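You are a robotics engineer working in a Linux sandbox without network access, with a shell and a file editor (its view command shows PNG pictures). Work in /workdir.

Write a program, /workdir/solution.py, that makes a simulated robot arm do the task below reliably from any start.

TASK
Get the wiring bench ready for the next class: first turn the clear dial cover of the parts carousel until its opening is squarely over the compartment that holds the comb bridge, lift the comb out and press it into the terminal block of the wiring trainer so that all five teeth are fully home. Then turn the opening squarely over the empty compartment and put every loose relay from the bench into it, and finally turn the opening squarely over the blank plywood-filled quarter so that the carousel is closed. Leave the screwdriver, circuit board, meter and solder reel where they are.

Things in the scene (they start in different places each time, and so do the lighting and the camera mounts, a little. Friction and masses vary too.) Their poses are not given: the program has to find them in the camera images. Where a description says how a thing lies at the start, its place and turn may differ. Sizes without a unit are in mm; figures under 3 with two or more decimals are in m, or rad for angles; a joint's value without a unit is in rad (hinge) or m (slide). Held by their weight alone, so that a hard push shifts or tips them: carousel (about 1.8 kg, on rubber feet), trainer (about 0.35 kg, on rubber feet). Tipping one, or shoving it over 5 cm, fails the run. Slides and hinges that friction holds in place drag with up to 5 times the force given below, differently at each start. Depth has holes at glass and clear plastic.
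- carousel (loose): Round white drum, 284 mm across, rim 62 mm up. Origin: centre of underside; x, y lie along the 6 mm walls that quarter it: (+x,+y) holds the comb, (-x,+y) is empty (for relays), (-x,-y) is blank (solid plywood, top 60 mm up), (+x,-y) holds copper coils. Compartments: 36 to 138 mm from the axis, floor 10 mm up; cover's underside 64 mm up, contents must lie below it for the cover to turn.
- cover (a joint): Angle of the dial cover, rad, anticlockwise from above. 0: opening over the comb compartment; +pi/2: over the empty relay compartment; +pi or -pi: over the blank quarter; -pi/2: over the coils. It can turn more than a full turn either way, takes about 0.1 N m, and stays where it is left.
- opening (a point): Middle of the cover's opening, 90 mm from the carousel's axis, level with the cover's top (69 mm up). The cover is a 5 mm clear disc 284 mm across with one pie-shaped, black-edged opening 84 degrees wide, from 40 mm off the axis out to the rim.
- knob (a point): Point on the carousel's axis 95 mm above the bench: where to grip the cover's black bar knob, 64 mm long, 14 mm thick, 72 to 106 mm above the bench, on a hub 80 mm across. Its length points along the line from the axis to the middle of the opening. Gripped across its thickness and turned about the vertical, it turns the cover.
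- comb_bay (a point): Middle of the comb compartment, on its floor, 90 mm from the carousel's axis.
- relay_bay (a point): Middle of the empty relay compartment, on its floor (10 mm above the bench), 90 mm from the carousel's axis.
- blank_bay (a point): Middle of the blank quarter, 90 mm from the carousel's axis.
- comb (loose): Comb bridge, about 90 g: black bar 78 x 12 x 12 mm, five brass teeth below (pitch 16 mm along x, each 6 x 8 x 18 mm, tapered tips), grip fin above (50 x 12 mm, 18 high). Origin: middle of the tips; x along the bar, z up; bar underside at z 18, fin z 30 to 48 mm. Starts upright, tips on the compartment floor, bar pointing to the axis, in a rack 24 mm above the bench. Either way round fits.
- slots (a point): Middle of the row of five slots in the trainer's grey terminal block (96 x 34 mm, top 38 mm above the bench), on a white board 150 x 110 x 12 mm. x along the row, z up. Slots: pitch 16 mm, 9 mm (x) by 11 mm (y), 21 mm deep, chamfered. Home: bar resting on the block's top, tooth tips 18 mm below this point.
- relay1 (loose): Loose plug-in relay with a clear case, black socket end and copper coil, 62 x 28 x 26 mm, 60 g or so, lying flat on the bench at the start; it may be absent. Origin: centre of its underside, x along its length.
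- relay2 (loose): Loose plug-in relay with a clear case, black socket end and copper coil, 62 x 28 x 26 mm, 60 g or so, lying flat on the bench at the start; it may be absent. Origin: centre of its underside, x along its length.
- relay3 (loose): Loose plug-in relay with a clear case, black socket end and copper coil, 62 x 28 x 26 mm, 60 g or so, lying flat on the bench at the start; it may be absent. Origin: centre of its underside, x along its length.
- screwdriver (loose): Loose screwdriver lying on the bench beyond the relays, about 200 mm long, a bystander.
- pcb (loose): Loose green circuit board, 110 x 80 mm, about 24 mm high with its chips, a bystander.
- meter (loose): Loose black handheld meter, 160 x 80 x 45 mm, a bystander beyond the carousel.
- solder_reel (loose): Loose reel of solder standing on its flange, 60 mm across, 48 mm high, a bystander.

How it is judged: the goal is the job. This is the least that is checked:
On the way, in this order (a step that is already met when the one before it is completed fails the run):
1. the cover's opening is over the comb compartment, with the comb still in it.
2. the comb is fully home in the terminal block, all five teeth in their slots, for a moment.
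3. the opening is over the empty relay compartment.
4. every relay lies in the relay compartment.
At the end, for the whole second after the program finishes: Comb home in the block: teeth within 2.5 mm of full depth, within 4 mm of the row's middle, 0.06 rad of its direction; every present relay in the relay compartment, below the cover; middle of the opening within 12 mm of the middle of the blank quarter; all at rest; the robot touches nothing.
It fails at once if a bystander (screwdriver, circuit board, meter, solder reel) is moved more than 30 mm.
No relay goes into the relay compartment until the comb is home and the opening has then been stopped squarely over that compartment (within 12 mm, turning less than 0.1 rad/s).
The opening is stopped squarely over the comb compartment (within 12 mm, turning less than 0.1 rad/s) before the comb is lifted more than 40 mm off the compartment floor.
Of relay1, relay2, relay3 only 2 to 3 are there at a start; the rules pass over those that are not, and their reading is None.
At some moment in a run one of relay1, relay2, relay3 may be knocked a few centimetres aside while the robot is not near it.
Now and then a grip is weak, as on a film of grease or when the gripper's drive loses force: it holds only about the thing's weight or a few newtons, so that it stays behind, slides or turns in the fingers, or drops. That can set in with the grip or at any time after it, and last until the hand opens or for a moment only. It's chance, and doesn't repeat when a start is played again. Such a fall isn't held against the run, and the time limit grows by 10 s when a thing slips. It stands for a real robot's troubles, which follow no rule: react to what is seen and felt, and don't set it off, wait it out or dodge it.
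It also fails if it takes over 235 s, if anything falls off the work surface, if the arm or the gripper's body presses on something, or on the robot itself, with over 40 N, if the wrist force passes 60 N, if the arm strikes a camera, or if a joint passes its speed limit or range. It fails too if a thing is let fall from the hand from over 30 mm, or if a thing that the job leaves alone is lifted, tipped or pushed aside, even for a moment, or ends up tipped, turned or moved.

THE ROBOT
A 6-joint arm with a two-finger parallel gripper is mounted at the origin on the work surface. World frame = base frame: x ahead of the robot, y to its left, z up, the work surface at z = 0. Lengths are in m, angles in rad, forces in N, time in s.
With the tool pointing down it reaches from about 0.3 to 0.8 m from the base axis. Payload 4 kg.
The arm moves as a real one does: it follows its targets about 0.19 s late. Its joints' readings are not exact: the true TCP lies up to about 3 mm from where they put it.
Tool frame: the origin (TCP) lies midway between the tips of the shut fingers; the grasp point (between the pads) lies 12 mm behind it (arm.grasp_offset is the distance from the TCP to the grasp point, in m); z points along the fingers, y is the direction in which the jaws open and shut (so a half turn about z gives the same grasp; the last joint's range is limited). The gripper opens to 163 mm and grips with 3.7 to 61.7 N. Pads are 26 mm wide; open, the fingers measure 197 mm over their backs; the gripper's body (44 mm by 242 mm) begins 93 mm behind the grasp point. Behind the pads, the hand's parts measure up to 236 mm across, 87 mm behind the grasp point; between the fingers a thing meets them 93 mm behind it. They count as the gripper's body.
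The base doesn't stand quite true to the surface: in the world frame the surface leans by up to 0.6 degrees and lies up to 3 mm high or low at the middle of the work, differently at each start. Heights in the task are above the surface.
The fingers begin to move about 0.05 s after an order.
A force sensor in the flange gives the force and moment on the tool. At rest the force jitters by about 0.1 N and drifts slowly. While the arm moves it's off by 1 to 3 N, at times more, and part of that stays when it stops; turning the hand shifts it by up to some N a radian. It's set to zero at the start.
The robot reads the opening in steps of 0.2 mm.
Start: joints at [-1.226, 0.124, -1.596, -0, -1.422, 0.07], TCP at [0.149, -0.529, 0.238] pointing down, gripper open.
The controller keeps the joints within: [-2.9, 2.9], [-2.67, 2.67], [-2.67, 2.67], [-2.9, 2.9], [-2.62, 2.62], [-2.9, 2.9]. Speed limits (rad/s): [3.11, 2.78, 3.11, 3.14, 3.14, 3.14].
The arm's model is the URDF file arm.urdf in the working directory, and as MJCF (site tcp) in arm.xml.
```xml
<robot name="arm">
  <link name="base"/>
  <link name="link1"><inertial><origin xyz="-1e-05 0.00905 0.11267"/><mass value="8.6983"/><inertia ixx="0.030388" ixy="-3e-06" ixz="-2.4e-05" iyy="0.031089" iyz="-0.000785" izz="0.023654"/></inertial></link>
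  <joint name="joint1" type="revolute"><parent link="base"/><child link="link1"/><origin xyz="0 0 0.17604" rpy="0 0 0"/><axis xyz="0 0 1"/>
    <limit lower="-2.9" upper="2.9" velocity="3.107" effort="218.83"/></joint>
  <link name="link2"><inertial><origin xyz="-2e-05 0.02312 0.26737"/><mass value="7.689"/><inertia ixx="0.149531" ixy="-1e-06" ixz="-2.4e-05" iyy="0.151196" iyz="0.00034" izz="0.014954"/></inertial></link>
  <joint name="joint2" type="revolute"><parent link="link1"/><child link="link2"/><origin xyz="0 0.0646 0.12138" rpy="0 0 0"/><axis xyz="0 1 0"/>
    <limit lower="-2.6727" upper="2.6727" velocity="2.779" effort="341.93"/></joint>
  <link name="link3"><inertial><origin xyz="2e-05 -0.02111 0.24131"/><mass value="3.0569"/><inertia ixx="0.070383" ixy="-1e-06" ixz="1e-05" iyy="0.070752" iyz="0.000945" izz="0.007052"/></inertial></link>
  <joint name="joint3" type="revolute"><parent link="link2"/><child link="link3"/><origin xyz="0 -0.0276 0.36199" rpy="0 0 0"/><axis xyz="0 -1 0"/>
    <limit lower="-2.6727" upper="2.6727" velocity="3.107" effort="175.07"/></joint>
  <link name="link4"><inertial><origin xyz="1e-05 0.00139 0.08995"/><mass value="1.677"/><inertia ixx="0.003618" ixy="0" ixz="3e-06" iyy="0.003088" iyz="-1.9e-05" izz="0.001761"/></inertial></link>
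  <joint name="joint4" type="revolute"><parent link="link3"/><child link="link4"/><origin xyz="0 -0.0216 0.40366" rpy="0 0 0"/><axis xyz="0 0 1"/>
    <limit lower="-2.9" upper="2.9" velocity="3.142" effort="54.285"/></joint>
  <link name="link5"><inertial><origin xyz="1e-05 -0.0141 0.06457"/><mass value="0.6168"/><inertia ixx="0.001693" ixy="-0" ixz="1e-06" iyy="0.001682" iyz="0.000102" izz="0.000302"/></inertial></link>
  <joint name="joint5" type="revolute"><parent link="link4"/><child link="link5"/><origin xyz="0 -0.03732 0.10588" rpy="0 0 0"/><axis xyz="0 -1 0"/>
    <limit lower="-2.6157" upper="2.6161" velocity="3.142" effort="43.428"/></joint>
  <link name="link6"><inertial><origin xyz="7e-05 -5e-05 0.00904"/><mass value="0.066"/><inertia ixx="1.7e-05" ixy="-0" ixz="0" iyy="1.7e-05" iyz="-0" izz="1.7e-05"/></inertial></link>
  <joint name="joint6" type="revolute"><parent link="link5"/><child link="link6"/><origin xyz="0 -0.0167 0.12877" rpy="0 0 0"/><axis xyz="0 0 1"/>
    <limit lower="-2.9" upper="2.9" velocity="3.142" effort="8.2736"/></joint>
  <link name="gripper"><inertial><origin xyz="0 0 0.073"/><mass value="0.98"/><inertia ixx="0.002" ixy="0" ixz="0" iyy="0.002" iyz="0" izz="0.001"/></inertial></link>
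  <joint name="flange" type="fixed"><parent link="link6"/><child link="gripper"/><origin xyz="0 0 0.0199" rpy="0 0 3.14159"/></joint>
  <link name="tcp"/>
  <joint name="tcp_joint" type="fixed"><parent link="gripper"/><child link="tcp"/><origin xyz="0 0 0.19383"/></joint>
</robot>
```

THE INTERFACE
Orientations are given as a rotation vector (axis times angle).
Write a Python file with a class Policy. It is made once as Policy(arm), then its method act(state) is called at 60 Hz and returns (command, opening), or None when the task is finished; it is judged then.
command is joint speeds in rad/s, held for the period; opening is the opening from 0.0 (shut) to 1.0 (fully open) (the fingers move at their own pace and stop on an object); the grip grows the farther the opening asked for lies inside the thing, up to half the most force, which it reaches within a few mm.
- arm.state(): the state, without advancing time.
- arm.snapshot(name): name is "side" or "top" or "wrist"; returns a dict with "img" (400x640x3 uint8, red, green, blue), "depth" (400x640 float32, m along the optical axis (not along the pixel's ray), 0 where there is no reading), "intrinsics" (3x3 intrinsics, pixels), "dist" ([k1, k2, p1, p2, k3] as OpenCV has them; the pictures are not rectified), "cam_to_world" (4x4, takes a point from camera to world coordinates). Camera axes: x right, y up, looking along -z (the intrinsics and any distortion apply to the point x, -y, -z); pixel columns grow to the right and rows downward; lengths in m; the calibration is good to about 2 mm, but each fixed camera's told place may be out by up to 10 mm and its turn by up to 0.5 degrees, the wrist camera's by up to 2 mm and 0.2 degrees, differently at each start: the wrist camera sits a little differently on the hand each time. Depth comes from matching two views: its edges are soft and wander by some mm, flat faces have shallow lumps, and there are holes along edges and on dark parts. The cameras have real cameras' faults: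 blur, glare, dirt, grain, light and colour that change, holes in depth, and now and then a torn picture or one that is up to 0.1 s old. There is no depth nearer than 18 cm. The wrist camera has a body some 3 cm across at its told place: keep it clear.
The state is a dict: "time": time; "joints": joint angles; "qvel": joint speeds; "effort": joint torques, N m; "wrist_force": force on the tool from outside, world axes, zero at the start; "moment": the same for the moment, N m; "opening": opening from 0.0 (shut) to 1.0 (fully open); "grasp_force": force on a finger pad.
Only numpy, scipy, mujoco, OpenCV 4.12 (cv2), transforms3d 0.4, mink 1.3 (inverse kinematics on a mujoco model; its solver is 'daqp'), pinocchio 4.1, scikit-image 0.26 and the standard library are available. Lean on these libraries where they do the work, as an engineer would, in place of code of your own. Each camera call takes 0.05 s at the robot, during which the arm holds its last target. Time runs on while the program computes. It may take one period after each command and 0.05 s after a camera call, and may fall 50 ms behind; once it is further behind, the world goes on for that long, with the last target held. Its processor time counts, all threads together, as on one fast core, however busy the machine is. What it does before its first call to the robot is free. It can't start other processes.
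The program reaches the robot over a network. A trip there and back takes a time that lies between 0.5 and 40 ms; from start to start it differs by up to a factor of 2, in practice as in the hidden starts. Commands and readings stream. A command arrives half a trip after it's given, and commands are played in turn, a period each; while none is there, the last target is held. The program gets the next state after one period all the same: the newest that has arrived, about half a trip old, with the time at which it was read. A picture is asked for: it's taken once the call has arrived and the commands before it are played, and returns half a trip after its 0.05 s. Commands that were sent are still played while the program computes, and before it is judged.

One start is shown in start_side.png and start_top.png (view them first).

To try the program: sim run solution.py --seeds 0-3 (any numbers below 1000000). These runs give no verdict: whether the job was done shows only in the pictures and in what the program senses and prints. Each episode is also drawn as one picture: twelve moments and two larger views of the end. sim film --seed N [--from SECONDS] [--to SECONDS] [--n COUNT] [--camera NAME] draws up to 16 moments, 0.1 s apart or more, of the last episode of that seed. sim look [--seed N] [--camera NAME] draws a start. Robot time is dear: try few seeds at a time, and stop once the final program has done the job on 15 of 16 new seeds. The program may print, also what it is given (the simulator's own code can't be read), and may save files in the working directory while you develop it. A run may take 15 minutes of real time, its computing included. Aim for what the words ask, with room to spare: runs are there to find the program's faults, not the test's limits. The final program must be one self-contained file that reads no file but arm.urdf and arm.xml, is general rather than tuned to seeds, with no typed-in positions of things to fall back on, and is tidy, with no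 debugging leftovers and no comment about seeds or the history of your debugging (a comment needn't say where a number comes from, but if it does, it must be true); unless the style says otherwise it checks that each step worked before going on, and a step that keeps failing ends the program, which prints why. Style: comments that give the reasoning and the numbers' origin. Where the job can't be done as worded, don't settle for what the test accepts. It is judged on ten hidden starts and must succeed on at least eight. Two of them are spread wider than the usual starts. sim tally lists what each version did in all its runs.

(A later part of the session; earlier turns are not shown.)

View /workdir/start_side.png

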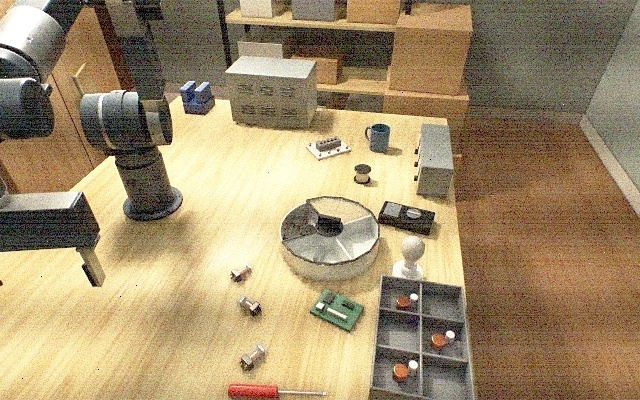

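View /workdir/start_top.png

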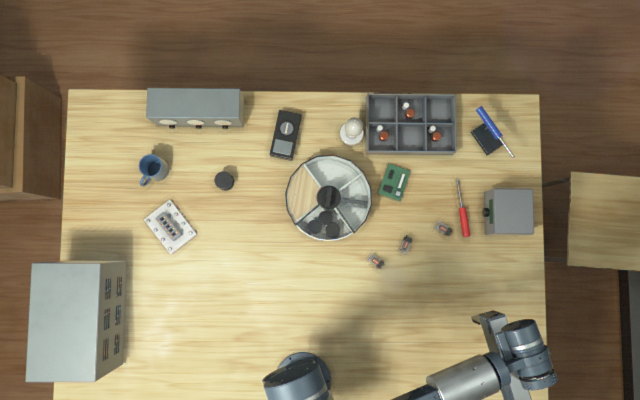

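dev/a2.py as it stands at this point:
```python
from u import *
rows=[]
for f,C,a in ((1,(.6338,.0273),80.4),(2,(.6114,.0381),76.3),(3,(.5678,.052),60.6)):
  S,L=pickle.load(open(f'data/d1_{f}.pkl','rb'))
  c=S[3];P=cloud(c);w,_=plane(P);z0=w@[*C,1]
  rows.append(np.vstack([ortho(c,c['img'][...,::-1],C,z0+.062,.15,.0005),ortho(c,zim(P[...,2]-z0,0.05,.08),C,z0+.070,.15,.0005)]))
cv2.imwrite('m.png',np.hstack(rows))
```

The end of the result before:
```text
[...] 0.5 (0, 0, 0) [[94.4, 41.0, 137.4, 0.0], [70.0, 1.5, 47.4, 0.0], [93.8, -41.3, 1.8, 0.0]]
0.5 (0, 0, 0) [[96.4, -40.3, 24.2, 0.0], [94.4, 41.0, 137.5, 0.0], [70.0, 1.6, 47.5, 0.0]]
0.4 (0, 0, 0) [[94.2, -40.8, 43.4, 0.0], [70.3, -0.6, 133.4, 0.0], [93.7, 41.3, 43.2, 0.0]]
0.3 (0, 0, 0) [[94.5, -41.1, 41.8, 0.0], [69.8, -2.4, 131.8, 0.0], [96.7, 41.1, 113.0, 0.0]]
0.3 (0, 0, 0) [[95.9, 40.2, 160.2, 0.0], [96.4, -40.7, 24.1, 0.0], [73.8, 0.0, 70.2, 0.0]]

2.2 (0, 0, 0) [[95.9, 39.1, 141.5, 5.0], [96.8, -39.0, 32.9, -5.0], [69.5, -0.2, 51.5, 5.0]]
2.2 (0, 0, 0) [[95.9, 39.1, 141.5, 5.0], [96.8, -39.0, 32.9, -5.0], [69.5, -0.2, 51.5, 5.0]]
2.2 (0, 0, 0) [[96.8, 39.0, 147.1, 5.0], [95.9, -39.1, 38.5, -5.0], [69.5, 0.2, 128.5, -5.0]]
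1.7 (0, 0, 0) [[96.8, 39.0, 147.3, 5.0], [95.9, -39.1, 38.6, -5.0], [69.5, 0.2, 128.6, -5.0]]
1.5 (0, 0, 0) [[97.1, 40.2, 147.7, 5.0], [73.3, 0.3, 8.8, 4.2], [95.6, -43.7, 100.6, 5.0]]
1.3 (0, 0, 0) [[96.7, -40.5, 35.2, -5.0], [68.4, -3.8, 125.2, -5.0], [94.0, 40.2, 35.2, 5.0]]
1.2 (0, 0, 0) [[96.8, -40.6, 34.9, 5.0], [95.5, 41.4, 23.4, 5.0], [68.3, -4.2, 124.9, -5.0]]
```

```bash
cd /workdir; cat > dev/a_head.py <<'E'
"""Wiring bench: move the comb from the carousel to the terminal block, stow the relays, close the cover.

Everything is found with the wrist camera, whose depth is good to about a millimetre. Clear plastic
gives no depth, so the holes in the depth picture outline the cover and the relay cases.
Each step is a generator that yields one joint target per control period; it looks, acts, and looks
again to see that it worked. Lengths are in m, and "height" means height above the bench.
"""
from collections import namedtuple

import cv2
import mink
import mujoco
import numpy as np
from scipy import ndimage
from scipy.optimize import minimize
from scipy.spatial import cKDTree
from scipy.spatial.transform import Rotation

DT = 1 / 60

# The hand, from the robot's description.
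STROKE = 0.163
PAD_WIDTH = 0.026
FINGER = 0.017          # thickness: (197 - 163) / 2 mm
BODY_SIZE = (0.044, 0.242)
BODY_RISE = 0.098       # lowest part of the body above the fingertips: 87 + 11.5 mm
WRIST_RANGE = 2.75      # the last joint's 2.9 rad less a margin

# Heights and sizes, from the task's description.
FLOOR, RIM, COVER, HUB, KNOB = 0.010, 0.062, 0.069, 0.072, 0.106
HUB_RADIUS, BAY_MIDDLE, BAY_RADIUS, DRUM_RADIUS = 0.040, 0.090, 0.138, 0.142
HALF_OPENING = np.radians(42)
COMB_BAY, RELAY_BAY, BLANK_BAY = np.radians([45, 135, 225])   # directions in the carousel's frame
BOARD, BLOCK = 0.012, 0.038
TEETH, BAR, FIN = 0.018, 0.030, 0.048                         # tops, above the tooth tips
COMB_THICKNESS, KNOB_THICKNESS = 0.012, 0.014
RELAY_LENGTH, RELAY_WIDTH, RELAY_HEIGHT = 0.062, 0.028, 0.026


class Failure(Exception):
    """A step that cannot be completed; the text says why."""


def wrap(angle, period=2 * np.pi):
    return (angle + period / 2) % period - period / 2


def heading(angle):
    return np.stack([np.cos(angle), np.sin(angle)], axis=-1)


def turned(points, angle):
    """Plane points (..., 2) turned anticlockwise about the origin."""
    c, s = np.cos(angle), np.sin(angle)
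    x, y = points[..., 0], points[..., 1]
    return np.stack([c * x - s * y, s * x + c * y], axis=-1)


def grid(*axes):
    return np.stack(np.meshgrid(*axes, indexing="ij"), axis=-1).reshape(-1, len(axes))


def span(half, step):
    """Values `step` apart, symmetric about zero, out to about +-half."""
    count = int(round(half / step))
    return np.arange(-count, count + 1) * step


E
cat > dev/b_vis.py <<'E'
# ---------------------------------------------------------------------------------------- seeing

Fit = namedtuple("Fit", "xy angle score")


class View:
    """A wrist-camera picture, with the height above the bench of what each pixel shows."""

    def __init__(self, image, depth, lens, pose, rays, hidden):
        self.image, self.lens, self.pose = image.astype(np.float32) + 1, lens, pose
        self.rays = rays @ pose[:3, :3].T
        self.points = pose[:3, 3] + self.rays * depth[..., None]
        self.seen = ~hidden
        self.solid = self.seen & (depth > 0)
        self.hole = self.seen & (depth == 0)
        self.plane = self._fit_bench()
        self.height = self.points[..., 2] - self.bench(self.points[..., :2])

    def _fit_bench(self):
        """The bench fills most of every view; narrowing the band sheds the things that stand on it."""
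        points = self.points[::4, ::4][self.solid[::4, ::4]]
        points = points[np.abs(points[:, 2]) < 0.02]
        if len(points) < 300:
            raise Failure("the wrist camera does not see the bench")
        basis = np.c_[points[:, :2], np.ones(len(points))]
        plane = np.array([0, 0, np.median(points[:, 2])])
        for band in (0.007, 0.005, 0.003, 0.002):
            near = np.abs(basis @ plane - points[:, 2]) < band
            plane = np.linalg.lstsq(basis[near], points[near, 2], rcond=None)[0]
        return plane

    def bench(self, xy):
        return xy @ self.plane[:2] + self.plane[2]

    def sample(self, layer, xy, height):
        """A per-pixel layer read at the places xy (rows, columns, 2) of the plane at this height."""
        world = np.dstack([xy, self.bench(xy) + height])
        camera = (world - self.pose[:3, 3]) @ self.pose[:3, :3]
        x, y = -camera[..., 0] / camera[..., 2], camera[..., 1] / camera[..., 2]
        matrix, (k1, k2, p1, p2, k3) = self.lens
        r2 = np.minimum(x * x + y * y, 1.5)   # the lens model folds back beyond the picture's corners
        gain = 1 + r2 * (k1 + r2 * (k2 + r2 * k3))
        u = matrix[0, 0] * (x * gain + 2 * p1 * x * y + p2 * (r2 + 2 * x * x)) + matrix[0, 2]
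        v = matrix[1, 1] * (y * gain + 2 * p2 * x * y + p1 * (r2 + 2 * y * y)) + matrix[1, 2]
        return cv2.remap(np.float32(layer), np.float32(u), np.float32(v), cv2.INTER_LINEAR)

    # Layers are +1 where a feature is, -1 where it is not, and 0 where the picture cannot tell.

    def level(self, height, tolerance=0.004):
        return np.where(np.abs(self.height - height) < tolerance, 1.0, -1.0) * self.solid

    def clear(self):
        return 1.0 * self.hole - self.solid

    def warmth(self):
        """Red against blue, which tells wood, brass and copper from grey whatever the brightness."""
        image = cv2.GaussianBlur(self.image, (0, 0), 0.8)
        return np.log(image[..., 0] / image[..., 2]) * self.seen

    def blobs(self, layer, height, size, fill):
        """Places where a square of this size at this height is at least `fill` full of the layer, best first."""
        step = 0.003
        axis = span(0.5, step)
        xy = (self.pose[:2, 3] + grid(axis, axis)).reshape(len(axis), len(axis), 2)
        width = int(size / step)
        share = ndimage.uniform_filter(self.sample(layer > 0, xy, height), width)
        share = ndimage.gaussian_filter(share, width / 6)
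        peaks = (share == ndimage.maximum_filter(share, width)) & (share > fill)
        return xy[peaks][np.argsort(-share[peaks])]

    def match(self, parts, near, reach, angles):
        """Best pose of a flat pattern within `reach` of `near`: a search over a grid, then a polish.

        Each part is (layer, height, points in the thing's frame, weight). A perfect fit scores 1.
        """
        pixel = 0.001
        size = max(np.linalg.norm(points, axis=1).max() for _, _, points, _ in parts)
        axis = span(size + 1.5 * reach + 0.005, pixel)
        xy = (near + grid(axis, axis)).reshape(len(axis), len(axis), 2)
        plans = [cv2.GaussianBlur(self.sample(layer, xy, height), (0, 0), 1.0) for layer, height, _, _ in parts]
        total = sum(abs(weight) for *_, weight in parts)
        shuffle = np.random.default_rng(0).permutation
        patterns = [shuffle(points)[:3000] for _, _, points, _ in parts]

        def score(poses, count=None):
            value = 0
            for plan, points, (*_, weight) in zip(plans, patterns, parts):
                cells = (turned(points[:count], poses[:, 2:]) + poses[:, None, :2] - axis[0]) / pixel
                order = 1 if count is None else 0
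                value += weight * ndimage.map_coordinates(plan, np.moveaxis(cells, -1, 0), order=order).mean(axis=1)
            return value / total

        step = max(reach / 6, 0.002)
        poses = grid(span(reach, step), span(reach, step), angles)
        start = poses[score(poses, 40).argmax()]
        simplex = start + np.vstack([np.zeros(3), np.diag([0.003, 0.003, 0.08])])
        best = minimize(lambda pose: -score(pose[None])[0], start, method="Nelder-Mead",
                        options={"initial_simplex": simplex, "xatol": 2e-4, "fatol": 1e-4})
        return Fit(near + best.x[:2], best.x[2], -best.fun)


def box(length, width, x=0.0, y=0.0, step=0.001):
    """Points that fill a rectangle."""
    return grid(*(np.linspace(step - side, side - step, int(round(side / step))) / 2
                  for side in (length, width))) + (x, y)


def border(length, width, margin, x=0.0):
    """Points in a band round a rectangle."""
    points = box(length + 2 * margin, width + 2 * margin)
    return points[(np.abs(points) > (length / 2, width / 2)).any(axis=1)] + (x, 0)


def sector(inner, outer, first=0.0, last=np.pi):
    """Points between two radii, from `first` to `last` rad on either side of the x axis."""
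    points = box(2 * outer, 2 * outer)
    radius, angle = np.hypot(*points.T), np.abs(np.arctan2(points[:, 1], points[:, 0]))
    return points[(radius >= inner) & (radius <= outer) & (angle >= first) & (angle <= last)]


def best_fit(fits, least):
    fit = max(fits, key=lambda each: each.score, default=None)
    return fit if fit and fit.score >= least else None


ALL_ROUND = np.radians(np.arange(0, 360, 10))
HALF_ROUND = ALL_ROUND[:18]


def find_cover(view, near=None):
    """The carousel's axis and the direction of the cover's opening."""
    clear, hub, knob = view.clear(), view.level(HUB - 0.001, 0.005), view.level(KNOB, 0.006)
    edge = HALF_OPENING + 0.04   # the black edging takes up about this much of the clear disc
    rough = [(clear, COVER, sector(0.045, 0.132, edge), 2),
             (clear, COVER, sector(0.045, 0.132, 0, edge), -1),
             (clear, COVER, sector(0.146, 0.160), -1),
             (clear, HUB, sector(0, HUB_RADIUS), -1)]
    places = view.blobs(clear, COVER, 0.24, 0.35)[:2] if near is None else [near]
    fit = best_fit([view.match(rough, xy, 0.045 if near is None else 0.015, ALL_ROUND) for xy in places], 0.55)
    if fit is None:
        return None
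    # The edging is 5 mm wide and lies just outside the opening's 42 degrees.
    strips, beside = (np.vstack([turned(box(0.085, 0.005, 0.09, y * side), HALF_OPENING * side) for side in (1, -1)])
                      for y in (0.0025, 0.0075))
    fine = [(clear, COVER, strips, -1), (clear, COVER, beside, 1),
            (hub, HUB, sector(0.034, HUB_RADIUS, 1.0), 1), (clear, HUB, sector(HUB_RADIUS, 0.046, 1.0), 1),
            (knob, KNOB, box(0.064, KNOB_THICKNESS), 1), (knob, KNOB, border(0.064, KNOB_THICKNESS, 0.005), -1)]
    return best_fit([view.match(fine, fit.xy, 0.004, fit.angle + span(0.12, 0.02))], 0.4)


def find_drum_angle(view, cover):
    """The turn of the carousel's own frame: roughly from the plywood's colour, exactly from the white walls."""
    def read(layer, points, angles):
        xy = cover.xy + turned(points, angles[:, None])
        values = view.sample(layer, xy, RIM)
        # Leave out what the fingers hide and what lies under the black edging.
        bearing = wrap(np.arctan2(*(xy - cover.xy).T[::-1]).T - cover.angle)
        off_edge = np.hypot(*points.T) * (np.abs(bearing) - HALF_OPENING)
        return values, (view.sample(view.seen, xy, RIM) > 0.99) & ((off_edge < -0.003) | (off_edge > 0.008))

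    angles = np.radians(np.arange(360))
    warmth, usable = read(view.warmth(), turned(sector(0.05, 0.125, 0, np.pi / 4)[::7], BLANK_BAY), angles)
    plywood = (warmth * usable).sum(axis=1) / np.maximum(usable.sum(axis=1), 1)
    angles = angles[plywood.argmax()] + np.radians(span(12, 0.2))
    brightness = np.log(cv2.GaussianBlur(view.image.sum(axis=2), (0, 0), 0.7))
    ridge = 0
    for wall in np.arange(4) * np.pi / 2:
        (left, a), (middle, b), (right, c) = (read(brightness, box(0.08, 0.002, 0.088, y), angles + wall)
                                              for y in (-0.0048, 0, 0.0048))
        contrast = np.clip(middle - left, -0.15, 0.15) + np.clip(middle - right, -0.15, 0.15)
        ridge += (contrast * (a & b & c)).mean(axis=1)
    return angles[ndimage.gaussian_filter1d(ridge, 4).argmax()]


def find_block(view, near=None):
    """The middle of the row of slots and its direction, from the block's outline on its board."""
    top, board = view.level(BLOCK, 0.006), view.level(BOARD)
    face = box(0.096, 0.034)
    parts = [(top, BLOCK, face[(np.abs(face) > (0.039, 0.008)).any(axis=1)], 2),
             (top, BLOCK, border(0.096, 0.034, 0.007), -2),
             (board, BOARD, border(0.120, 0.080, 0.012), 1)]
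    places = view.blobs(top, BLOCK, 0.04, 0.4)[:8] if near is None else [near]
    return best_fit([view.match(parts, xy, 0.03, HALF_ROUND) for xy in places], 0.7)


def find_relays(view, base, wanted):
    """Relays lying at height `base`, at the places where wanted(xy) holds. x points to the socket end.

    As seen in the depth pictures, the 62 mm are a 42 mm clear case, a 13 mm socket and the pins.
    """
    top = base + RELAY_HEIGHT
    clear, socket = view.clear(), view.level(top, 0.005)
    body = np.where(view.hole | (np.abs(view.height - top) < 0.014), 1.0, -1.0) * view.seen
    case, outline = box(0.042, RELAY_WIDTH, -0.010), box(0.055, RELAY_WIDTH, -0.0035)
    around = border(0.055, RELAY_WIDTH, 0.005, -0.0035)
    # The footprint is where the silhouette, cast on the planes of the top and of the base, is in both.
    parts = [(clear, top, case, 2), (socket, top, box(0.013, RELAY_WIDTH, 0.0175), 2),
             (body, top, outline, 1), (body, top, around, -1), (body, base, outline, 1), (body, base, around, -1)]
    fits = [view.match(parts, xy, 0.024, ALL_ROUND) for xy in view.blobs(clear, top, 0.024, 0.6) if wanted(xy)]
    return distinct([fit for fit in fits if fit.score > 0.3])


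def distinct(fits):
    """One fit for each relay: two relays' middles cannot lie closer than a relay is wide."""
    kept = []
    for fit in sorted(fits, key=lambda each: -each.score):
        if all(np.linalg.norm(fit.xy - other.xy) > 0.022 for other in kept):
            kept.append(fit)
    return kept


class Camera:
    """Makes Views from the wrist camera."""

    def __init__(self, arm):
        self.arm = arm
        self.bias = np.zeros(3)   # error of the camera's told place, in the tool frame
        self.lens = self.rays = None

    def view(self, tool, gap):
        """The median of three pictures, so that one torn picture does no harm."""
        shots = [self.arm.snapshot("wrist") for _ in range(3)]
        image, depth = (np.maximum(np.minimum(a, b), np.minimum(np.maximum(a, b), c))
                        for a, b, c in ([shot[key] for shot in shots] for key in ("img", "depth")))
        if self.rays is None:
            self.lens = np.array(shots[0]["intrinsics"]), np.array(shots[0]["dist"])
            pixels = grid(*map(np.arange, depth.shape))[:, None, ::-1].astype(float)
            x, y = cv2.undistortPoints(pixels, *self.lens).reshape(*depth.shape, 2).transpose(2, 0, 1)
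            self.rays = np.dstack([x, -y, -np.ones_like(x)])
        pose = np.array(shots[-1]["cam_to_world"])
        pose[:3, 3] -= tool[:3, :3] @ self.bias
        return View(image, depth, self.lens, pose, self.rays, self._hand_mask(np.linalg.inv(tool) @ pose, gap))

    def _hand_mask(self, mount, gap):
        """Pixels whose rays meet the hand, modelled as boxes a few mm oversize in the tool frame."""
        rays = self.rays[::2, ::2] @ mount[:3, :3].T
        inner, outer = gap / 2 - 0.004, gap / 2 + FINGER + 0.004
        boxes = [((-0.018, inner, -0.2), (0.018, outer, 0.004)), ((-0.018, -outer, -0.2), (0.018, -inner, 0.004)),
                 ((-0.026, -0.13, -0.2), (0.026, 0.13, -0.098))]
        mask = np.zeros(rays.shape[:2], bool)
        for corners in boxes:
            low, high = ((np.array(corner) - mount[:3, 3]) / rays for corner in corners)
            mask |= np.minimum(low, high).max(axis=2) < np.maximum(low, high).min(axis=2)
        return mask.repeat(2, axis=0).repeat(2, axis=1)


E
cat > dev/t1.py <<'E'
exec(open('dev/a_head.py').read()+open('dev/b_vis.py').read())
import pickle,time
np.set_printoptions(precision=4,suppress=True,linewidth=200)
class A:
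    def snapshot(s,n): return s.c
for f in (1,2,3):
    S,L=pickle.load(open(f'data/d1_{f}.pkl','rb'));a=A();cam=Camera(a)
    for i,c in enumerate(S[1:8]):
        a.c=c;t=time.time();v=cam.view(c['tcp'],.163);t1=time.time()
        if c['name']=='car':
            r=find_cover(v);r=(r,np.degrees(r.angle),np.degrees(find_drum_angle(v,r)))
        if c['name']=='tr': r=find_block(v)
        if c['name']=='relays': r=find_relays(v,0,lambda xy:True)
        print(f,c['name'],round(t1-t,2),round(time.time()-t1,2),r)
    if f==1: cv2.imwrite('m.png',np.uint8(v.hole*255+v.solid*100))
E
OMP_NUM_THREADS=1 python dev/t1.py | sed 's/np.float64//g; s/array//g' | sed -E 's/([0-9]\.[0-9]{4})[0-9]+/\1/g'
```

View /workdir/m.png

```text
1 relays 0.07 8.74 [Fit(xy=([ 0.5001, -0.3192]), angle=(0.1386), score=(0.7365)), Fit(xy=([ 0.5409, -0.1528]), angle=(4.1367), score=(0.7184)), Fit(xy=([ 0.5472, -0.4358]), angle=(4.5405), score=(0.5483)), Fit(xy=([ 0.5643, -0.0108]), angle=(0.5567), score=(0.3772)), Fit(xy=([ 0.6569, -0.0531]), angle=(5.5544e-05), score=(0.3468)), Fit(xy=([ 0.6008, -0.0385]), angle=(5.8609), score=(0.3286))]
1 relays 0.03 0.38 [Fit(xy=([ 0.5008, -0.3195]), angle=(0.1275), score=(0.7567)), Fit(xy=([ 0.5416, -0.1534]), angle=(4.1158), score=(0.6976)), Fit(xy=([ 0.549 , -0.4373]), angle=(4.4790), score=(0.6612))]
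1 car 0.03 0.34 (Fit(xy=([0.6335, 0.0276]), angle=(2.9676), score=(0.8000)), (170.0328), (264.7999))
1 car 0.03 0.32 (Fit(xy=([0.634 , 0.0278]), angle=(2.9701), score=(0.6413)), (170.1785), (265.0))
1 car 0.03 0.31 (Fit(xy=([0.6355, 0.028 ]), angle=(2.9750), score=(0.7531)), (170.4570), (264.8))
1 tr 0.03 0.06 Fit(xy=([0.4143, 0.4408]), angle=(0.8240), score=(0.8324))
1 tr 0.03 0.06 Fit(xy=([0.4138, 0.4412]), angle=(0.8255), score=(0.8431))
2 relays 0.05 16.34 [Fit(xy=([ 0.3636, -0.4095]), angle=(5.9692), score=(0.6444)), Fit(xy=([ 0.4614, -0.4173]), angle=(6.2293), score=(0.6143)), Fit(xy=([ 0.6353, -0.0399]), angle=(3.1019), score=(0.3653)), Fit(xy=([ 0.5395, -0.0016]), angle=(1.6767), score=(0.3547)), Fit(xy=([ 0.5828, -0.0372]), angle=(6.2447), score=(0.3209)), Fit(xy=([ 0.5564, -0.027 ]), angle=(2.4418), score=(0.3178))]
2 relays 0.03 0.27 [Fit(xy=([ 0.4611, -0.4172]), angle=(-0.0206), score=(0.6599)), Fit(xy=([ 0.3633, -0.4093]), angle=(6.0090), score=(0.4934))]
2 car 0.03 0.34 (Fit(xy=([0.6112, 0.0384]), angle=(2.9174), score=(0.7884)), (167.1580), (225.6000))
2 car 0.03 0.32 (Fit(xy=([0.6113, 0.0389]), angle=(2.9224), score=(0.7524)), (167.4443), (225.6000))
2 car 0.03 0.33 (Fit(xy=([0.6111, 0.0375]), angle=(2.9289), score=(0.6756)), (167.8182), (226.0))
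2 tr 0.03 0.11 Fit(xy=([0.4026, 0.3357]), angle=(2.6996), score=(0.8391))
2 tr 0.03 0.06 Fit(xy=([0.4025, 0.3359]), angle=(2.7091), score=(0.7989))
3 relays 0.04 0.41 [Fit(xy=([ 0.4007, -0.298 ]), angle=(0.0004), score=(0.7355)), Fit(xy=([ 0.4931, -0.4286]), angle=(4.9586), score=(0.7337)), Fit(xy=([ 0.5094, -0.3226]), angle=(5.5763), score=(0.7188)), Fit(xy=([ 0.6265, -0.0146]), angle=(1.7940), score=(0.3964))]
3 relays 0.03 0.28 [Fit(xy=([ 0.4011, -0.2969]), angle=(0.0282), score=(0.7681)), Fit(xy=([ 0.5091, -0.3221]), angle=(5.5546), score=(0.7123)), Fit(xy=([ 0.4938, -0.428 ]), angle=(4.9132), score=(0.6768))]
3 car 0.03 0.35 (Fit(xy=([0.5686, 0.0527]), angle=(4.1856), score=(0.7874)), (239.8202), (266.8))
3 car 0.03 0.32 (Fit(xy=([0.5686, 0.0528]), angle=(4.1854), score=(0.7150)), (239.8108), (266.8))
3 car 0.03 0.33 (Fit(xy=([0.5674, 0.0539]), angle=(4.1990), score=(0.6933)), (240.5860), (266.8))
3 tr 0.03 0.06 Fit(xy=([0.4345, 0.3817]), angle=(0.5119), score=(0.8280))
3 tr 0.03 0.06 Fit(xy=([0.434 , 0.3818]), angle=(0.5108), score=(0.8431))
```

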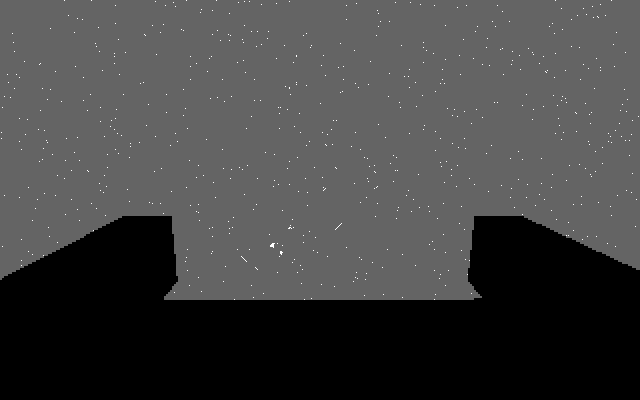

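```bash
cd /workdir; python - <<'E'
s=open('dev/b_vis.py').read()
s=s.replace("((-0.026, -0.13, -0.2), (0.026, 0.13, -0.098))","((-0.022, -0.13, -0.2), (0.022, 0.13, -0.107))")
s=s.replace('Fit = namedtuple("Fit", "xy angle score")','Fit = namedtuple("Fit", "xy angle score base", defaults=[0.0])   # base: height of the thing\'s underside')
s=s.replace('''    fits = [view.match(parts, xy, 0.024, ALL_ROUND) for xy in view.blobs(clear, top, 0.024, 0.6) if wanted(xy)]
    return distinct([fit for fit in fits if fit.score > 0.3])
''','''    places = [xy for xy in view.blobs(clear, top, 0.024, 0.6, wanted)][:8]
    fits = [view.match(parts, xy, 0.024, ALL_ROUND)._replace(base=base) for xy in places]
    return distinct([fit for fit in fits if fit.score > 0.42])
''').replace("[xy for xy in view.blobs(clear, top, 0.024, 0.6, wanted)][:8]","view.blobs(clear, top, 0.024, 0.6, wanted)[:8]")
s=s.replace("def blobs(self, layer, height, size, fill):","def blobs(self, layer, height, size, fill, wanted=None):")
s=s.replace("share = ndimage.uniform_filter(self.sample(layer > 0, xy, height), width)","plan = self.sample(layer > 0, xy, height) * (wanted(xy) if wanted else 1)\n        share = ndimage.uniform_filter(plan, width)")
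s=s.replace('''def find_relays(''','''def find_upright_comb(view, near, angle, base):
    """A comb standing about at `near`, its tips about at height `base`; the fin's top gives the true height."""
    fin, bar = view.level(base + FIN, 0.008), view.level(base + BAR, 0.005)
    shoulders = np.vstack([box(0.012, COMB_THICKNESS, x) for x in (-0.033, 0.033)])
    parts = [(fin, base + FIN, box(0.050, COMB_THICKNESS), 2),
             (fin, base + FIN, border(0.050, COMB_THICKNESS, 0.006), -2),
             (bar, base + BAR, shoulders, 1)]
    fit = best_fit([view.match(parts, near, 0.012, angle + span(0.3, 0.05))], 0.45)
    if fit is None:
        return None
    top = view.heights(fit.xy + turned(box(0.042, 0.005), fit.angle), base + FIN)
    return fit._replace(base=np.median(top) - FIN) if len(top) else None


def find_relays(''')
s=s.replace('''    # Layers are +1''','''    def heights(self, xy, height):
        """The valid height readings at the places xy (n, 2) of the plane at this height."""
        return self.sample(self.height, xy[None], height)[self.sample(self.solid, xy[None], height) > 0.999]

    def things(self):
        """World points on whatever stands on the bench, without the stray readings along edges."""
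        raised = ndimage.binary_erosion(self.solid & (self.height > 0.006))
        return self.points[::2, ::2][raised[::2, ::2]]

    # Layers are +1''')
open('dev/b_vis.py','w').write(s)
E
cat > dev/c_mot.py <<'E'
# ---------------------------------------------------------------------------------------- moving

def orientation(yaw, tilt=0.0):
    """Tool pointing down with its x axis (the camera's side) at `yaw`, then tilted about the jaws' axis."""
    return Rotation.from_euler("ZYX", [yaw, tilt, np.pi]).as_matrix()


def wrist_angle(xy, yaw):
    """The last joint's angle with the tool pointing down. The arm's links are offset 39 mm sideways in all."""
    return np.arctan2(xy[..., 1], xy[..., 0]) + np.arcsin(0.039 / np.linalg.norm(xy, axis=-1)) - yaw


class Hand:
    """Moves the tool in straight lines and works the fingers. Yaw is kept unwrapped, as the last joint is."""

    SPEED_LIMIT = 2.5   # rad/s, a tenth under the slowest joint's limit

    def __init__(self, arm):
        self.model = mink.Configuration(mujoco.MjModel.from_xml_path("arm.xml"))
        self.task = mink.FrameTask("tcp", "site", position_cost=1.0, orientation_cost=0.5)
        self.state = arm.state()
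        self.target = np.array(self.state["joints"])
        self.asked_gap = STROKE
        tool = self.tool()
        self.place, self.yaw, self.tilt = tool[:3, 3], np.arctan2(tool[1, 0], tool[0, 0]), 0.0

    def tool(self):
        self.model.update(np.array(self.state["joints"]))
        return self.model.get_transform_frame_to_world("tcp", "site").as_matrix()

    def gap(self):
        return self.state["opening"] * STROKE

    def force(self):
        return np.array(self.state["wrist_force"])

    def solve(self, place, yaw, tilt, joints):
        self.model.update(joints)
        self.task.set_target(mink.SE3.from_rotation_and_translation(mink.SO3.from_matrix(orientation(yaw, tilt)), place))
        for _ in range(2):
            self.model.integrate_inplace(mink.solve_ik(self.model, [self.task], 1.0, "daqp", damping=1e-6), 1.0)
        return self.model.q

    def aim(self, place, yaw, tilt):
        self.place, self.yaw, self.tilt = np.array(place), yaw, tilt
        return self.solve(self.place, yaw, tilt, self.target)

    def yaw_for(self, xy, angle, period=np.pi):
        """Of the yaws `angle` + k `period` that the wrist can reach at xy, the one that needs least turning."""
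        yaws = wrap(angle, period) + period * np.arange(-3, 4)
        wrist = wrist_angle(xy, yaws)
        cost = np.abs(wrist - wrist_angle(self.place[:2], self.yaw)) + 0.3 * np.abs(wrist)
        return yaws[(cost + 100 * np.maximum(np.abs(wrist) - WRIST_RANGE, 0)).argmin()]

    def wait(self, seconds):
        for _ in range(round(seconds / DT)):
            yield self.aim(self.place, self.yaw, self.tilt)

    def settle(self):
        """Waits out the 0.19 s lag and the joints' creep, until the arm is still."""
        yield from self.wait(0.35)
        for _ in range(10):
            before = self.tool()
            yield from self.wait(0.1)
            if np.abs(self.tool() - before)[:3, 3].max() < 0.0002 and np.abs(self.state["qvel"]).max() < 0.02:
                return

    def move(self, xy, z, yaw=None, tilt=None, speed=0.35, turn_rate=1.3, limit=35.0):
        """A smooth straight move at this mean speed. Returns False if it stopped on a force over `limit`."""
        start = np.r_[self.place, self.yaw, self.tilt]
        end = np.r_[xy, z, self.yaw if yaw is None else yaw, self.tilt if tilt is None else tilt]
        distance = np.linalg.norm(end[:3] - start[:3])
        turn = abs(wrist_angle(end[:2], end[3]) - wrist_angle(start[:2], start[3])) + 2 * abs(end[4] - start[4])
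        steps = int((max(distance / speed, turn / turn_rate) + 0.3 * min(1, distance / 0.01 + turn / 0.05)) / DT) + 1
        rest = self.force()
        for share in np.arange(1, steps + 1) / steps:
            pose = start + (end - start) * share ** 2 * (3 - 2 * share)
            yield self.aim(pose[:3], *pose[3:])
            if np.linalg.norm(self.force() - rest) > limit:
                yield from self.halt()
                return False
        return True

    def halt(self):
        """Puts the target back where the arm is, since the arm would otherwise follow it for another 0.19 s."""
        tool = self.tool()
        yaw = self.yaw + wrap(np.arctan2(-tool[0, 1], tool[1, 1]) + np.pi - self.yaw)
        yield self.aim(tool[:3, 3], yaw, self.tilt)

    def rise(self, z, speed=0.25):
        if z > self.place[2]:
            yield from self.move(self.place[:2], z, speed=speed)

    def travel(self, xy, z, yaw, over, speed=0.35):
        """Up to at least z = `over`, across, and down to z."""
        yield from self.rise(over)
        if not (yield from self.move(xy, max(z, over), yaw, 0.0, speed)):
            raise Failure("the arm ran into something")
        if z < over:
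            yield from self.move(xy, z, speed=0.25)

    def lower(self, z, speed, limit):
        """Straight down to z, feeling the way. Returns True if it met a force over `limit` and stopped.

        Joint friction pulls the tool about 1 mm off the line, so the target is steered against that.
        """
        line, rest = self.place[:2].copy(), self.force()
        for _ in range(int((abs(self.place[2] - z) / speed + 0.35) / DT)):
            steer = np.clip(self.place[:2] + 2 * DT * (line - self.tool()[:2, 3]), line - 0.002, line + 0.002)
            yield self.aim(np.r_[steer, max(z, self.place[2] - speed * DT)], self.yaw, self.tilt)
            if self.force()[2] - rest[2] > limit:
                yield self.aim(np.r_[steer, self.tool()[2, 3]], self.yaw, self.tilt)
                return True
        return False

    def fingers(self, gap):
        """Asks for this gap and waits until the fingers have stopped."""
        self.asked_gap = gap
        yield from self.wait(0.15)
        for _ in range(40):
            before = self.gap()
            yield from self.wait(0.1)
            if abs(self.gap() - before) < 0.0003:
                return

    def holds(self, width):
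        return abs(self.gap() - width) < 0.004


def box_distance(points, half):
    """Distance of points from a box about the origin with these half sizes; negative inside."""
    excess = np.abs(points) - half
    return np.linalg.norm(np.maximum(excess, 0), axis=-1) + np.minimum(excess.max(axis=-1), 0)


def hand_clearance(points, place, yaw, tilt, gap):
    """How near the fingers, and how near the rest of the hand, come to any of the world points."""
    local = (points - place) @ orientation(yaw, tilt)
    local[:, 1] = np.abs(local[:, 1])
    boxes = [((0, (gap + FINGER) / 2, -0.05), (PAD_WIDTH / 2, FINGER / 2, 0.05)),
             ((0, 0, -BODY_RISE - 0.05), (BODY_SIZE[0] / 2, BODY_SIZE[1] / 2, 0.05)),
             ((0.066, 0, -0.173), (0.02, 0.02, 0.02)),   # the camera
             ((0, 0, -0.30), (0.06, 0.06, 0.11))]        # the wrist
    fingers, *rest = (box_distance(local - middle, half).min(initial=1.0) for middle, half in boxes)
    return fingers, min(rest)


# ------------------------------------------------------------------------ packing the relays

# A slot is a relay's place in the compartment: x from the axis along the middle of the opening, y to
# its left, the relay's direction, and how far along that direction the fingers grip it from its middle.
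# The first two come from a numerical search for the roomiest way to set down three relays with the
# fingers at floor level: it leaves 3.6 mm all round. The other two are for when those are blocked.
FIRST_SLOTS = np.array([(0.097, 0.038, np.radians(141), 0.010), (0.097, -0.038, np.radians(219), 0.010),
                        (0.092, 0.034, 0.0, 0.0), (0.092, -0.034, 0.0, 0.0)])


def slot_outlines(slots):
    """Points round the relay, and round the fingers that hold it, for each slot."""
    def outline(length, width):
        side = np.linspace(-0.5, 0.5, 13)
        return np.vstack([grid(side, side[::12]), grid(side[::12], side)]) * (length, width)

    relay = slots[:, None, :2] + turned(outline(RELAY_LENGTH, RELAY_WIDTH), slots[:, 2:3])
    grip = slots[:, :2] + slots[:, 3:] * heading(slots[:, 2])
    return relay, grip[:, None] + turned(outline(PAD_WIDTH, RELAY_WIDTH + 2 * FINGER), slots[:, 2:3])


def inside_opening(points):
    """How far points, in the opening's frame, lie inside its edges, the hub and the drum's wall."""
    radius = np.linalg.norm(points, axis=-1)
    edge = points[..., 0] * np.sin(HALF_OPENING) - np.abs(points[..., 1]) * np.cos(HALF_OPENING)
    return np.minimum(edge, np.minimum(radius - HUB_RADIUS, BAY_RADIUS - radius))


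def all_slots():
    """The preferred slots, then every other one that passes through the opening with 2.5 mm to spare."""
    found = [FIRST_SLOTS]
    for angle in np.radians(np.arange(0, 360, 4)):
        slots = grid(np.arange(0.058, 0.116, 0.002), span(0.046, 0.002), [angle], [0, 0.010])
        found.append(slots[inside_opening(np.hstack(slot_outlines(slots))).min(axis=1) > 0.0025])
    return np.vstack(found)


def rank_slots(slots, stowed, last):
    """Indices of the usable slots, best first, and the fingers' room from the stowed relays for each slot.

    Unless this is the last relay, the preferred slots come first so that room is left for the others.
    Fingers that land on a stowed relay do no harm, so that only counts against a slot.
    """
    relay, fingers = slot_outlines(slots)
    room = inside_opening(np.hstack([relay, fingers])).min(axis=1)
    finger_room = np.ones(len(slots))
    for xy, angle in stowed:
        to_relay, to_fingers = (box_distance(turned(points - xy, -angle), (RELAY_LENGTH / 2, RELAY_WIDTH / 2)).min(axis=1)
                                for points in (relay, fingers))
        room, finger_room = np.minimum(room, to_relay), np.minimum(finger_room, to_fingers)
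    merit = np.minimum(room, finger_room + 0.002) - 0.1 * slots[:, 3]
    merit = np.where(finger_room > 0.0005, merit, room - 0.02)
    if not last:
        merit[:len(FIRST_SLOTS)] = 1 - 0.1 * np.arange(len(FIRST_SLOTS)) - 2 * (finger_room[:len(FIRST_SLOTS)] < 0)
    order = np.argsort(-merit)
    return order[room[order] > 0.0015], finger_room


E
cat > dev/d_task.py <<'E'
# --------------------------------------------------------------------------------------- the job

class Policy:
    TRAVEL = 0.15          # fingertip height at which a held comb or relay clears the 106 mm knob
    COMB_GRIP = 0.025      # fingertips above the tooth tips: clear of the rack, and 7 mm above the block at home
    RELAY_GRIP = 0.009     # fingertips above a relay's underside: the hand's body then clears the knob by 11 mm
    SQUARE = np.radians(1.0)   # 1.6 mm at the opening's middle; the task allows 12 mm, the packing needs better

    def __init__(self, arm):
        self.slots = all_slots()
        self.hand, self.camera = Hand(arm), Camera(arm)
        self.view = self.cover = self.drum_angle = self.block = self.block_z = self.scenery = None
        self.loose = []
        self.steps = self.job()

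    def act(self, state):
        hand = self.hand
        hand.state = state
        try:
            target = next(self.steps)
        except StopIteration:
            return None
        speeds = (target - hand.target) / DT
        speeds /= max(1, np.abs(speeds).max() / hand.SPEED_LIMIT)
        hand.target = hand.target + speeds * DT
        return speeds, hand.asked_gap / STROKE

    def say(self, text):
        print(f"{self.hand.state['time']:5.1f} s  {text}")

    def job(self):
        try:
            yield from self.survey()
            yield from self.measure_block()
            yield from self.turn_cover(COMB_BAY, "comb compartment")
            yield from self.fit_comb()
            yield from self.turn_cover(RELAY_BAY, "relay compartment")
            yield from self.stow_relays()
            yield from self.turn_cover(BLANK_BAY, "blank quarter")
            self.say("done")
        except Failure as why:
            self.say(f"stopped: {why}")
        yield from self.hand.wait(0.3)

    # Looking

    def look(self, xy, z, yaw, over=TRAVEL):
        """Goes to the pose with the hand open, so that the fingers hide least, and takes a View."""
        hand = self.hand
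        yield from hand.rise(over)
        hand.asked_gap = STROKE
        yield from hand.travel(xy, z, yaw, over)
        yield from hand.settle()
        yield from hand.fingers(STROKE) if hand.gap() < STROKE - 0.001 else ()
        self.view = self.camera.view(hand.tool(), hand.gap())
        return self.view

    def look_at(self, xy, z, angle=None, over=TRAVEL):
        """Looks with the camera, which sits 66 mm off the tool's axis, nearly straight above xy."""
        yaw = self.hand.yaw_for(xy, self.hand.yaw if angle is None else angle)
        return (yield from self.look(xy - 0.05 * heading(yaw), z, yaw, over))

    def sweep(self):
        """Views of all the bench within reach, from high up, starting at the nearer end."""
        bearings = np.array([-0.8, -0.27, 0.27, 0.8])
        views = []
        for bearing in bearings if self.hand.place[1] < 0 else bearings[::-1]:
            views.append((yield from self.look(0.56 * heading(bearing), 0.33, bearing, over=0.23)))
        return views

    def survey(self):
        views = yield from self.sweep()
        self.cover = best_fit(filter(None, map(find_cover, views)), 0)
        self.block = best_fit(filter(None, map(find_block, views)), 0)
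        if self.cover is None or self.block is None:
            raise Failure(f"cannot find the {'carousel' if self.cover is None else 'terminal block'}")
        points = np.vstack([view.things() for view in views])
        self.scenery = points[np.unique(np.round(points / 0.008), axis=0, return_index=True)[1]]
        self.loose = self.bench_relays(views)
        self.say(f"found the carousel, the block and {len(self.loose)} relays")

    def from_axis(self, xy):
        return np.linalg.norm(xy - self.cover.xy, axis=-1)

    def bench_relays(self, views):
        def wanted(xy):
            return (self.from_axis(xy) > DRUM_RADIUS + 0.004) & (np.abs(np.linalg.norm(xy, axis=-1) - 0.55) < 0.28)

        return distinct([fit for view in views for fit in find_relays(view, 0.0, wanted)])

    def measure_block(self):
        """Measures the block from opposite sides: the camera's mounting error cancels, and is learnt."""
        xy = self.block.xy
        yaws = self.block.angle + np.arange(-8, 9) * np.pi / 2
        first = yaws[np.abs(wrist_angle(xy, yaws) + np.pi / 2).argmin()]
        fits = []
        for yaw in (first, first - np.pi):
            view = yield from self.look(xy - 0.02 * heading(yaw), 0.11, yaw, over=0.11)
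            fits.append(find_block(view, xy))
            if fits[-1] is None:
                raise Failure("the terminal block is not where the survey saw it")
        a, b = fits
        self.camera.bias += orientation(first).T @ np.r_[(a.xy - b.xy) / 2, 0]
        self.block = Fit((a.xy + b.xy) / 2, a.angle + wrap(b.angle - a.angle, np.pi) / 2, a.score)
        self.block_z = view.bench(xy) + BLOCK

    def look_at_carousel(self):
        for turn in (0, np.pi / 2, np.pi / 4):
            yaw = self.hand.yaw_for(self.cover.xy, self.hand.yaw + turn)
            view = yield from self.look(self.cover.xy, 0.23, yaw)
            cover = find_cover(view, self.cover.xy) or find_cover(view)
            if cover:
                self.cover, self.drum_angle = cover, find_drum_angle(view, cover)
                return view
        raise Failure("cannot make out the carousel's cover")

    # The cover

    def turn_cover(self, bay, name):
        hand = self.hand
        for attempt in range(6):
            view = yield from self.look_at_carousel()
            turn = wrap(self.drum_angle + bay - self.cover.angle)
            if abs(turn) < self.SQUARE * (1 if bay == RELAY_BAY and attempt < 3 else 2):
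                self.say(f"opening is over the {name}, {np.degrees(abs(turn)):.1f} degrees off")
                return
            xy, bench = self.cover.xy, view.bench(self.cover.xy)
            yaw, turn = self.plan_turn(turn)
            hand.asked_gap = KNOB_THICKNESS + 0.024
            yield from hand.travel(xy, bench + KNOB + 0.012, yaw, bench + KNOB + 0.012)
            yield from hand.settle()
            # The fingertips stop 8 mm above the hub, which puts the pads on the knob's upper 26 mm.
            if not (yield from hand.lower(bench + HUB + 0.008, 0.04, 10)):
                yield from hand.fingers(0)
                if hand.holds(KNOB_THICKNESS):
                    yield from hand.move(hand.place[:2], hand.place[2], yaw + turn, turn_rate=0.8, limit=30)
                    yield from hand.settle()
            yield from hand.fingers(KNOB_THICKNESS + 0.024)
        raise Failure(f"the opening will not stay over the {name}")

    def plan_turn(self, turn):
        """The grip, and the way round, that get furthest within the wrist's range. The rest takes another grip."""
        plans = []
        for yaw in wrap(self.cover.angle) + np.pi * np.arange(-2, 3):
            wrist = wrist_angle(self.cover.xy, yaw)
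            if abs(wrist) < WRIST_RANGE:
                for way in (turn, turn - np.copysign(2 * np.pi, turn)):
                    part = np.clip(way, wrist - WRIST_RANGE, wrist + WRIST_RANGE)
                    plans.append((abs(way) + 4 * (part != way) + 0.3 * abs(yaw - self.hand.yaw), yaw, part))
        return min(plans)[1:]

    # Gripping

    def pick(self, xy, z, yaw, width, margin, depth, tilt=0.0):
        """Grips a thing of this width, coming down the last `depth` by feel. Returns whether the jaws found it."""
        hand = self.hand
        hand.asked_gap = width + 2 * margin
        yield from hand.move(xy, max(hand.place[2], z + depth), yaw, tilt)
        yield from hand.move(xy, z + depth, speed=0.2)
        yield from hand.settle()
        if (yield from hand.lower(z, 0.035, 7)):
            self.say("the fingers met something on the way down")
            return False
        yield from hand.fingers(0)
        return hand.holds(width)

    def release(self, margin):
        """Opens by `margin` on each side and draws the fingers up and out."""
        hand = self.hand
        yield from hand.fingers(min(hand.gap() + 2 * margin, STROKE))
        yield from hand.rise(hand.place[2] + 0.035, speed=0.08)

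    # The comb

    def fit_comb(self):
        hand = self.hand
        for _ in range(4):
            outward = self.drum_angle + COMB_BAY
            near = self.cover.xy + BAY_MIDDLE * heading(outward)
            view = yield from self.look_at(near, 0.13, outward, over=0.13)
            comb = find_upright_comb(view, near, outward, FLOOR)
            if comb is None:
                raise Failure("the comb is not in its rack")
            bench = view.bench(comb.xy)
            yaw = hand.yaw_for(comb.xy, comb.angle)
            if (yield from self.pick(comb.xy, bench + comb.base + self.COMB_GRIP, yaw, COMB_THICKNESS, 0.008, 0.04)):
                yield from hand.rise(hand.place[2] + 0.02, speed=0.04)
                yield from hand.rise(self.TRAVEL, speed=0.15)
            if hand.holds(COMB_THICKNESS):
                yield from self.insert_comb()
            yield from self.release(0.008)
            view = yield from self.look_at(self.block.xy, 0.13, self.block.angle, over=0.13)
            comb = find_upright_comb(view, self.block.xy, self.block.angle, BLOCK - TEETH)
            if comb and comb.base < BLOCK - TEETH + 0.0012:
                self.say(f"comb is home: teeth {1000 * (BLOCK - comb.base):.1f} mm deep")
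                return
        raise Failure("the comb will not go home")

    def insert_comb(self):
        hand = self.hand
        yaw = hand.yaw_for(self.block.xy, self.block.angle)
        touch = self.block_z + self.COMB_GRIP
        yield from hand.travel(self.block.xy, touch + 0.025, yaw, self.TRAVEL, speed=0.25)
        yield from hand.settle()
        yield from hand.lower(touch - TEETH - 0.005, 0.012, 18)
        yield from hand.wait(0.5)

    # The relays

    def stow_relays(self):
        total, swept = len(self.loose), False
        for _ in range(9):
            stowed = yield from self.look_in_bay()
            if not self.loose and len(stowed) < 3 and not (swept and len(stowed) >= total):
                self.loose, swept = self.bench_relays((yield from self.sweep())), True
            total = min(3, max(total, len(stowed) + len(self.loose)))
            if len(stowed) >= total:
                self.say(f"all {len(stowed)} relays lie in their compartment")
                return
            if not self.loose:
                raise Failure("a relay is lost")
            slot, crowded = self.choose_slot(stowed, last=len(stowed) == total - 1)
            if (yield from self.pick_relay(slot)):
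                yield from self.place_relay(slot, crowded)
        raise Failure("the relays keep failing to go in")

    def in_opening(self, xy):
        return turned(xy - self.cover.xy, -self.cover.angle)

    def look_in_bay(self):
        middle = self.cover.xy + BAY_MIDDLE * heading(self.cover.angle)
        view = yield from self.look_at(middle, 0.16)
        return find_relays(view, FLOOR, lambda xy: inside_opening(self.in_opening(xy)) > 0)

    def grip_pose(self, slot):
        """Where the tool stands, and at what yaw, to set a relay down in the slot."""
        angle = self.cover.angle + slot[2]
        return self.cover.xy + turned(slot[:2], self.cover.angle) + slot[3] * heading(angle), angle

    def choose_slot(self, stowed, last):
        order, finger_room = rank_slots(self.slots, [(self.in_opening(fit.xy), fit.angle - self.cover.angle)
                                                     for fit in stowed], last)
        tall = self.scenery[(self.from_axis(self.scenery[:, :2]) > DRUM_RADIUS) & (self.scenery[:, 2] > 0.09)]
        for index in order:
            xy, yaw = self.grip_pose(self.slots[index])
            place = np.r_[xy, self.view.bench(xy) + FLOOR + self.RELAY_GRIP]
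            if min(hand_clearance(tall, place, yaw + flip, 0, RELAY_WIDTH)[1] for flip in (0, np.pi)) > 0.008:
                return self.slots[index], finger_room[index] < 0.003
        raise Failure("no room is left in the relay compartment")

    def pick_relay(self, slot):
        """Picks up a relay so that it suits the slot. Returns whether it is in the hand."""
        hand = self.hand
        guess = self.loose.pop(0)
        view = yield from self.look_at(guess.xy, 0.14, guess.angle)
        seen = self.bench_relays([view])
        if not seen:
            return False
        relay = min(seen, key=lambda fit: np.linalg.norm(fit.xy - guess.xy))
        # The tool may stand either way round at the slot; its sign says which end of the relay to grip.
        xy, angle = self.grip_pose(slot)
        self.place_yaw = hand.yaw_for(xy, angle)
        yaw = hand.yaw_for(relay.xy, relay.angle)
        xy = relay.xy + slot[3] * np.cos(self.place_yaw - angle) * heading(yaw)
        if (yield from self.pick(xy, view.bench(xy) + self.RELAY_GRIP, yaw, RELAY_WIDTH, 0.006, 0.028)):
            yield from hand.rise(self.TRAVEL, speed=0.2)
        if hand.holds(RELAY_WIDTH):
            return True
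        yield from self.release(0.006)
        return False

    def place_relay(self, slot, crowded):
        hand = self.hand
        xy, _ = self.grip_pose(slot)
        bench = self.view.bench(xy)
        yield from hand.travel(xy, bench + COVER + self.RELAY_GRIP + 0.012, self.place_yaw, self.TRAVEL, speed=0.25)
        yield from hand.settle()
        met = yield from hand.lower(bench + FLOOR + self.RELAY_GRIP + 0.004, 0.025, 6)
        if not met:
            met = yield from hand.lower(bench + FLOOR + self.RELAY_GRIP - 0.006, 0.012, 4)
        self.say(f"placed {met} {hand.place[2]-bench} {slot} {crowded}")
        yield from self.release(0.002)
E
cat > dev/dbg.py <<'E'


import pickle, os, time as _t
np.set_printoptions(precision=4,suppress=True,linewidth=200)
_P=Policy
class _Arm:
    def __init__(s,a): s.a=a; s.last=[]
    def state(s): return s.a.state()
    def snapshot(s,n):
        c=s.a.snapshot(n); s.last=(s.last+[c])[-3:]; return c
class Policy(_P):
    def __init__(s,arm):
        s._a=_Arm(arm); s.L=[]; s.V=[]; super().__init__(s._a)
        ov=s.camera.view
        def view(tool,gap):
            v=ov(tool,gap); s.V.append(dict(t=s.hand.state['time'],tool=tool,gap=gap,bias=s.camera.bias.copy(),shots=s._a.last)); return v
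        s.camera.view=view
        st=s.hand.state; s.tag=None
    def dump(s):
        for i in range(1000):
            try: f=open(f'data/r{i}.pkl','xb'); break
            except FileExistsError: pass
        for v in s.V:
            sh=v.pop('shots'); c=dict(sh[-1])
            for k in('img','depth'):
                a,b,d=(x[k] for x in sh); c[k]=np.maximum(np.minimum(a,b),np.minimum(np.maximum(a,b),d))
            v['c']=c
        pickle.dump(dict(L=s.L,V=s.V,cover=tuple(s.cover or ()),block=tuple(s.block or ()),block_z=s.block_z,scenery=s.scenery),f); f.close(); print('log',i,'bias',s.camera.bias)
    def act(s,st):
        try: r=super().act(st)
        except Exception:
            import traceback; print(traceback.format_exc()); r=None
        h=s.hand
        s.L.append(np.r_[st['time'],h.place,h.yaw,h.tool()[:3,3],st['wrist_force'],st['moment'],h.gap(),h.asked_gap,st['grasp_force']])
        if r is None: s.dump()
        return r
E
cat > dev/mk.sh <<'E'
cd /workdir; cat dev/a_head.py dev/b_vis.py dev/c_mot.py dev/d_task.py > solution.py; cat solution.py dev/dbg.py > dev/run.py
E
sh dev/mk.sh; python -c "
import time;from solution import *
t=time.time();s=all_slots();print(len(s),time.time()-t);t=time.time()
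print(inside_opening(np.hstack(slot_outlines(FIRST_SLOTS))).min(1))
o,f=rank_slots(s,[(x[:2],x[2]) for x in FIRST_SLOTS[:2]],True);print(time.time()-t,s[o[:3]],f[o[:3]],len(o))
print(orientation(0.3,0.2))
"; sim run dev/run.py --seeds 1
```

```text
67384 1.329375982284546
[0.00385774 0.00385774 0.0045569  0.0045569 ]
2.108293056488037 [[ 6.80000000e-02 -2.00000000e-03  9.77384381e-01  1.00000000e-02]
 [ 6.80000000e-02  2.00000000e-03  5.30580093e+00  1.00000000e-02]
 [ 6.80000000e-02  0.00000000e+00  5.30580093e+00  1.00000000e-02]] [0.00170498 0.00170498 0.00325928] 476
[[ 9.36293364e-01  2.95520207e-01 -1.89796061e-01]
 [ 2.89629478e-01 -9.55336489e-01 -5.87108017e-02]
 [-1.98669331e-01  1.24900090e-16 -9.80066578e-01]]
seed 1: ran (131.44 s, 8.72 s of it while the program computed)
  peaks (forces smoothed over 0.04 s; joint_speed as a share of its limit): {'wrist_N': 22.11, 'joint_speed': 0.56}
  printed:
      8.2 s  found the carousel, the block and 2 relays
     28.1 s  opening is over the comb compartment, 0.8 degrees off
     45.1 s  comb is home: teeth 17.3 mm deep
     58.7 s  opening is over the relay compartment, 0.2 degrees off
     74.9 s  placed True 0.021172037518599952 [0.097  0.038  2.4609 0.01  ] False
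    115.1 s  placed True 0.02144510316515367 [ 0.092  -0.024   1.9548  0.    ] False
    118.0 s  all 2 relays lie in their compartment
    129.4 s  opening is over the blank quarter, 0.2 degrees off
    129.4 s  done
    log 0 bias [-0.0007 -0.0012 -0.    ]
seed 1 drawn, picture: /workdir/pics/film_5_1.png
1 run
```

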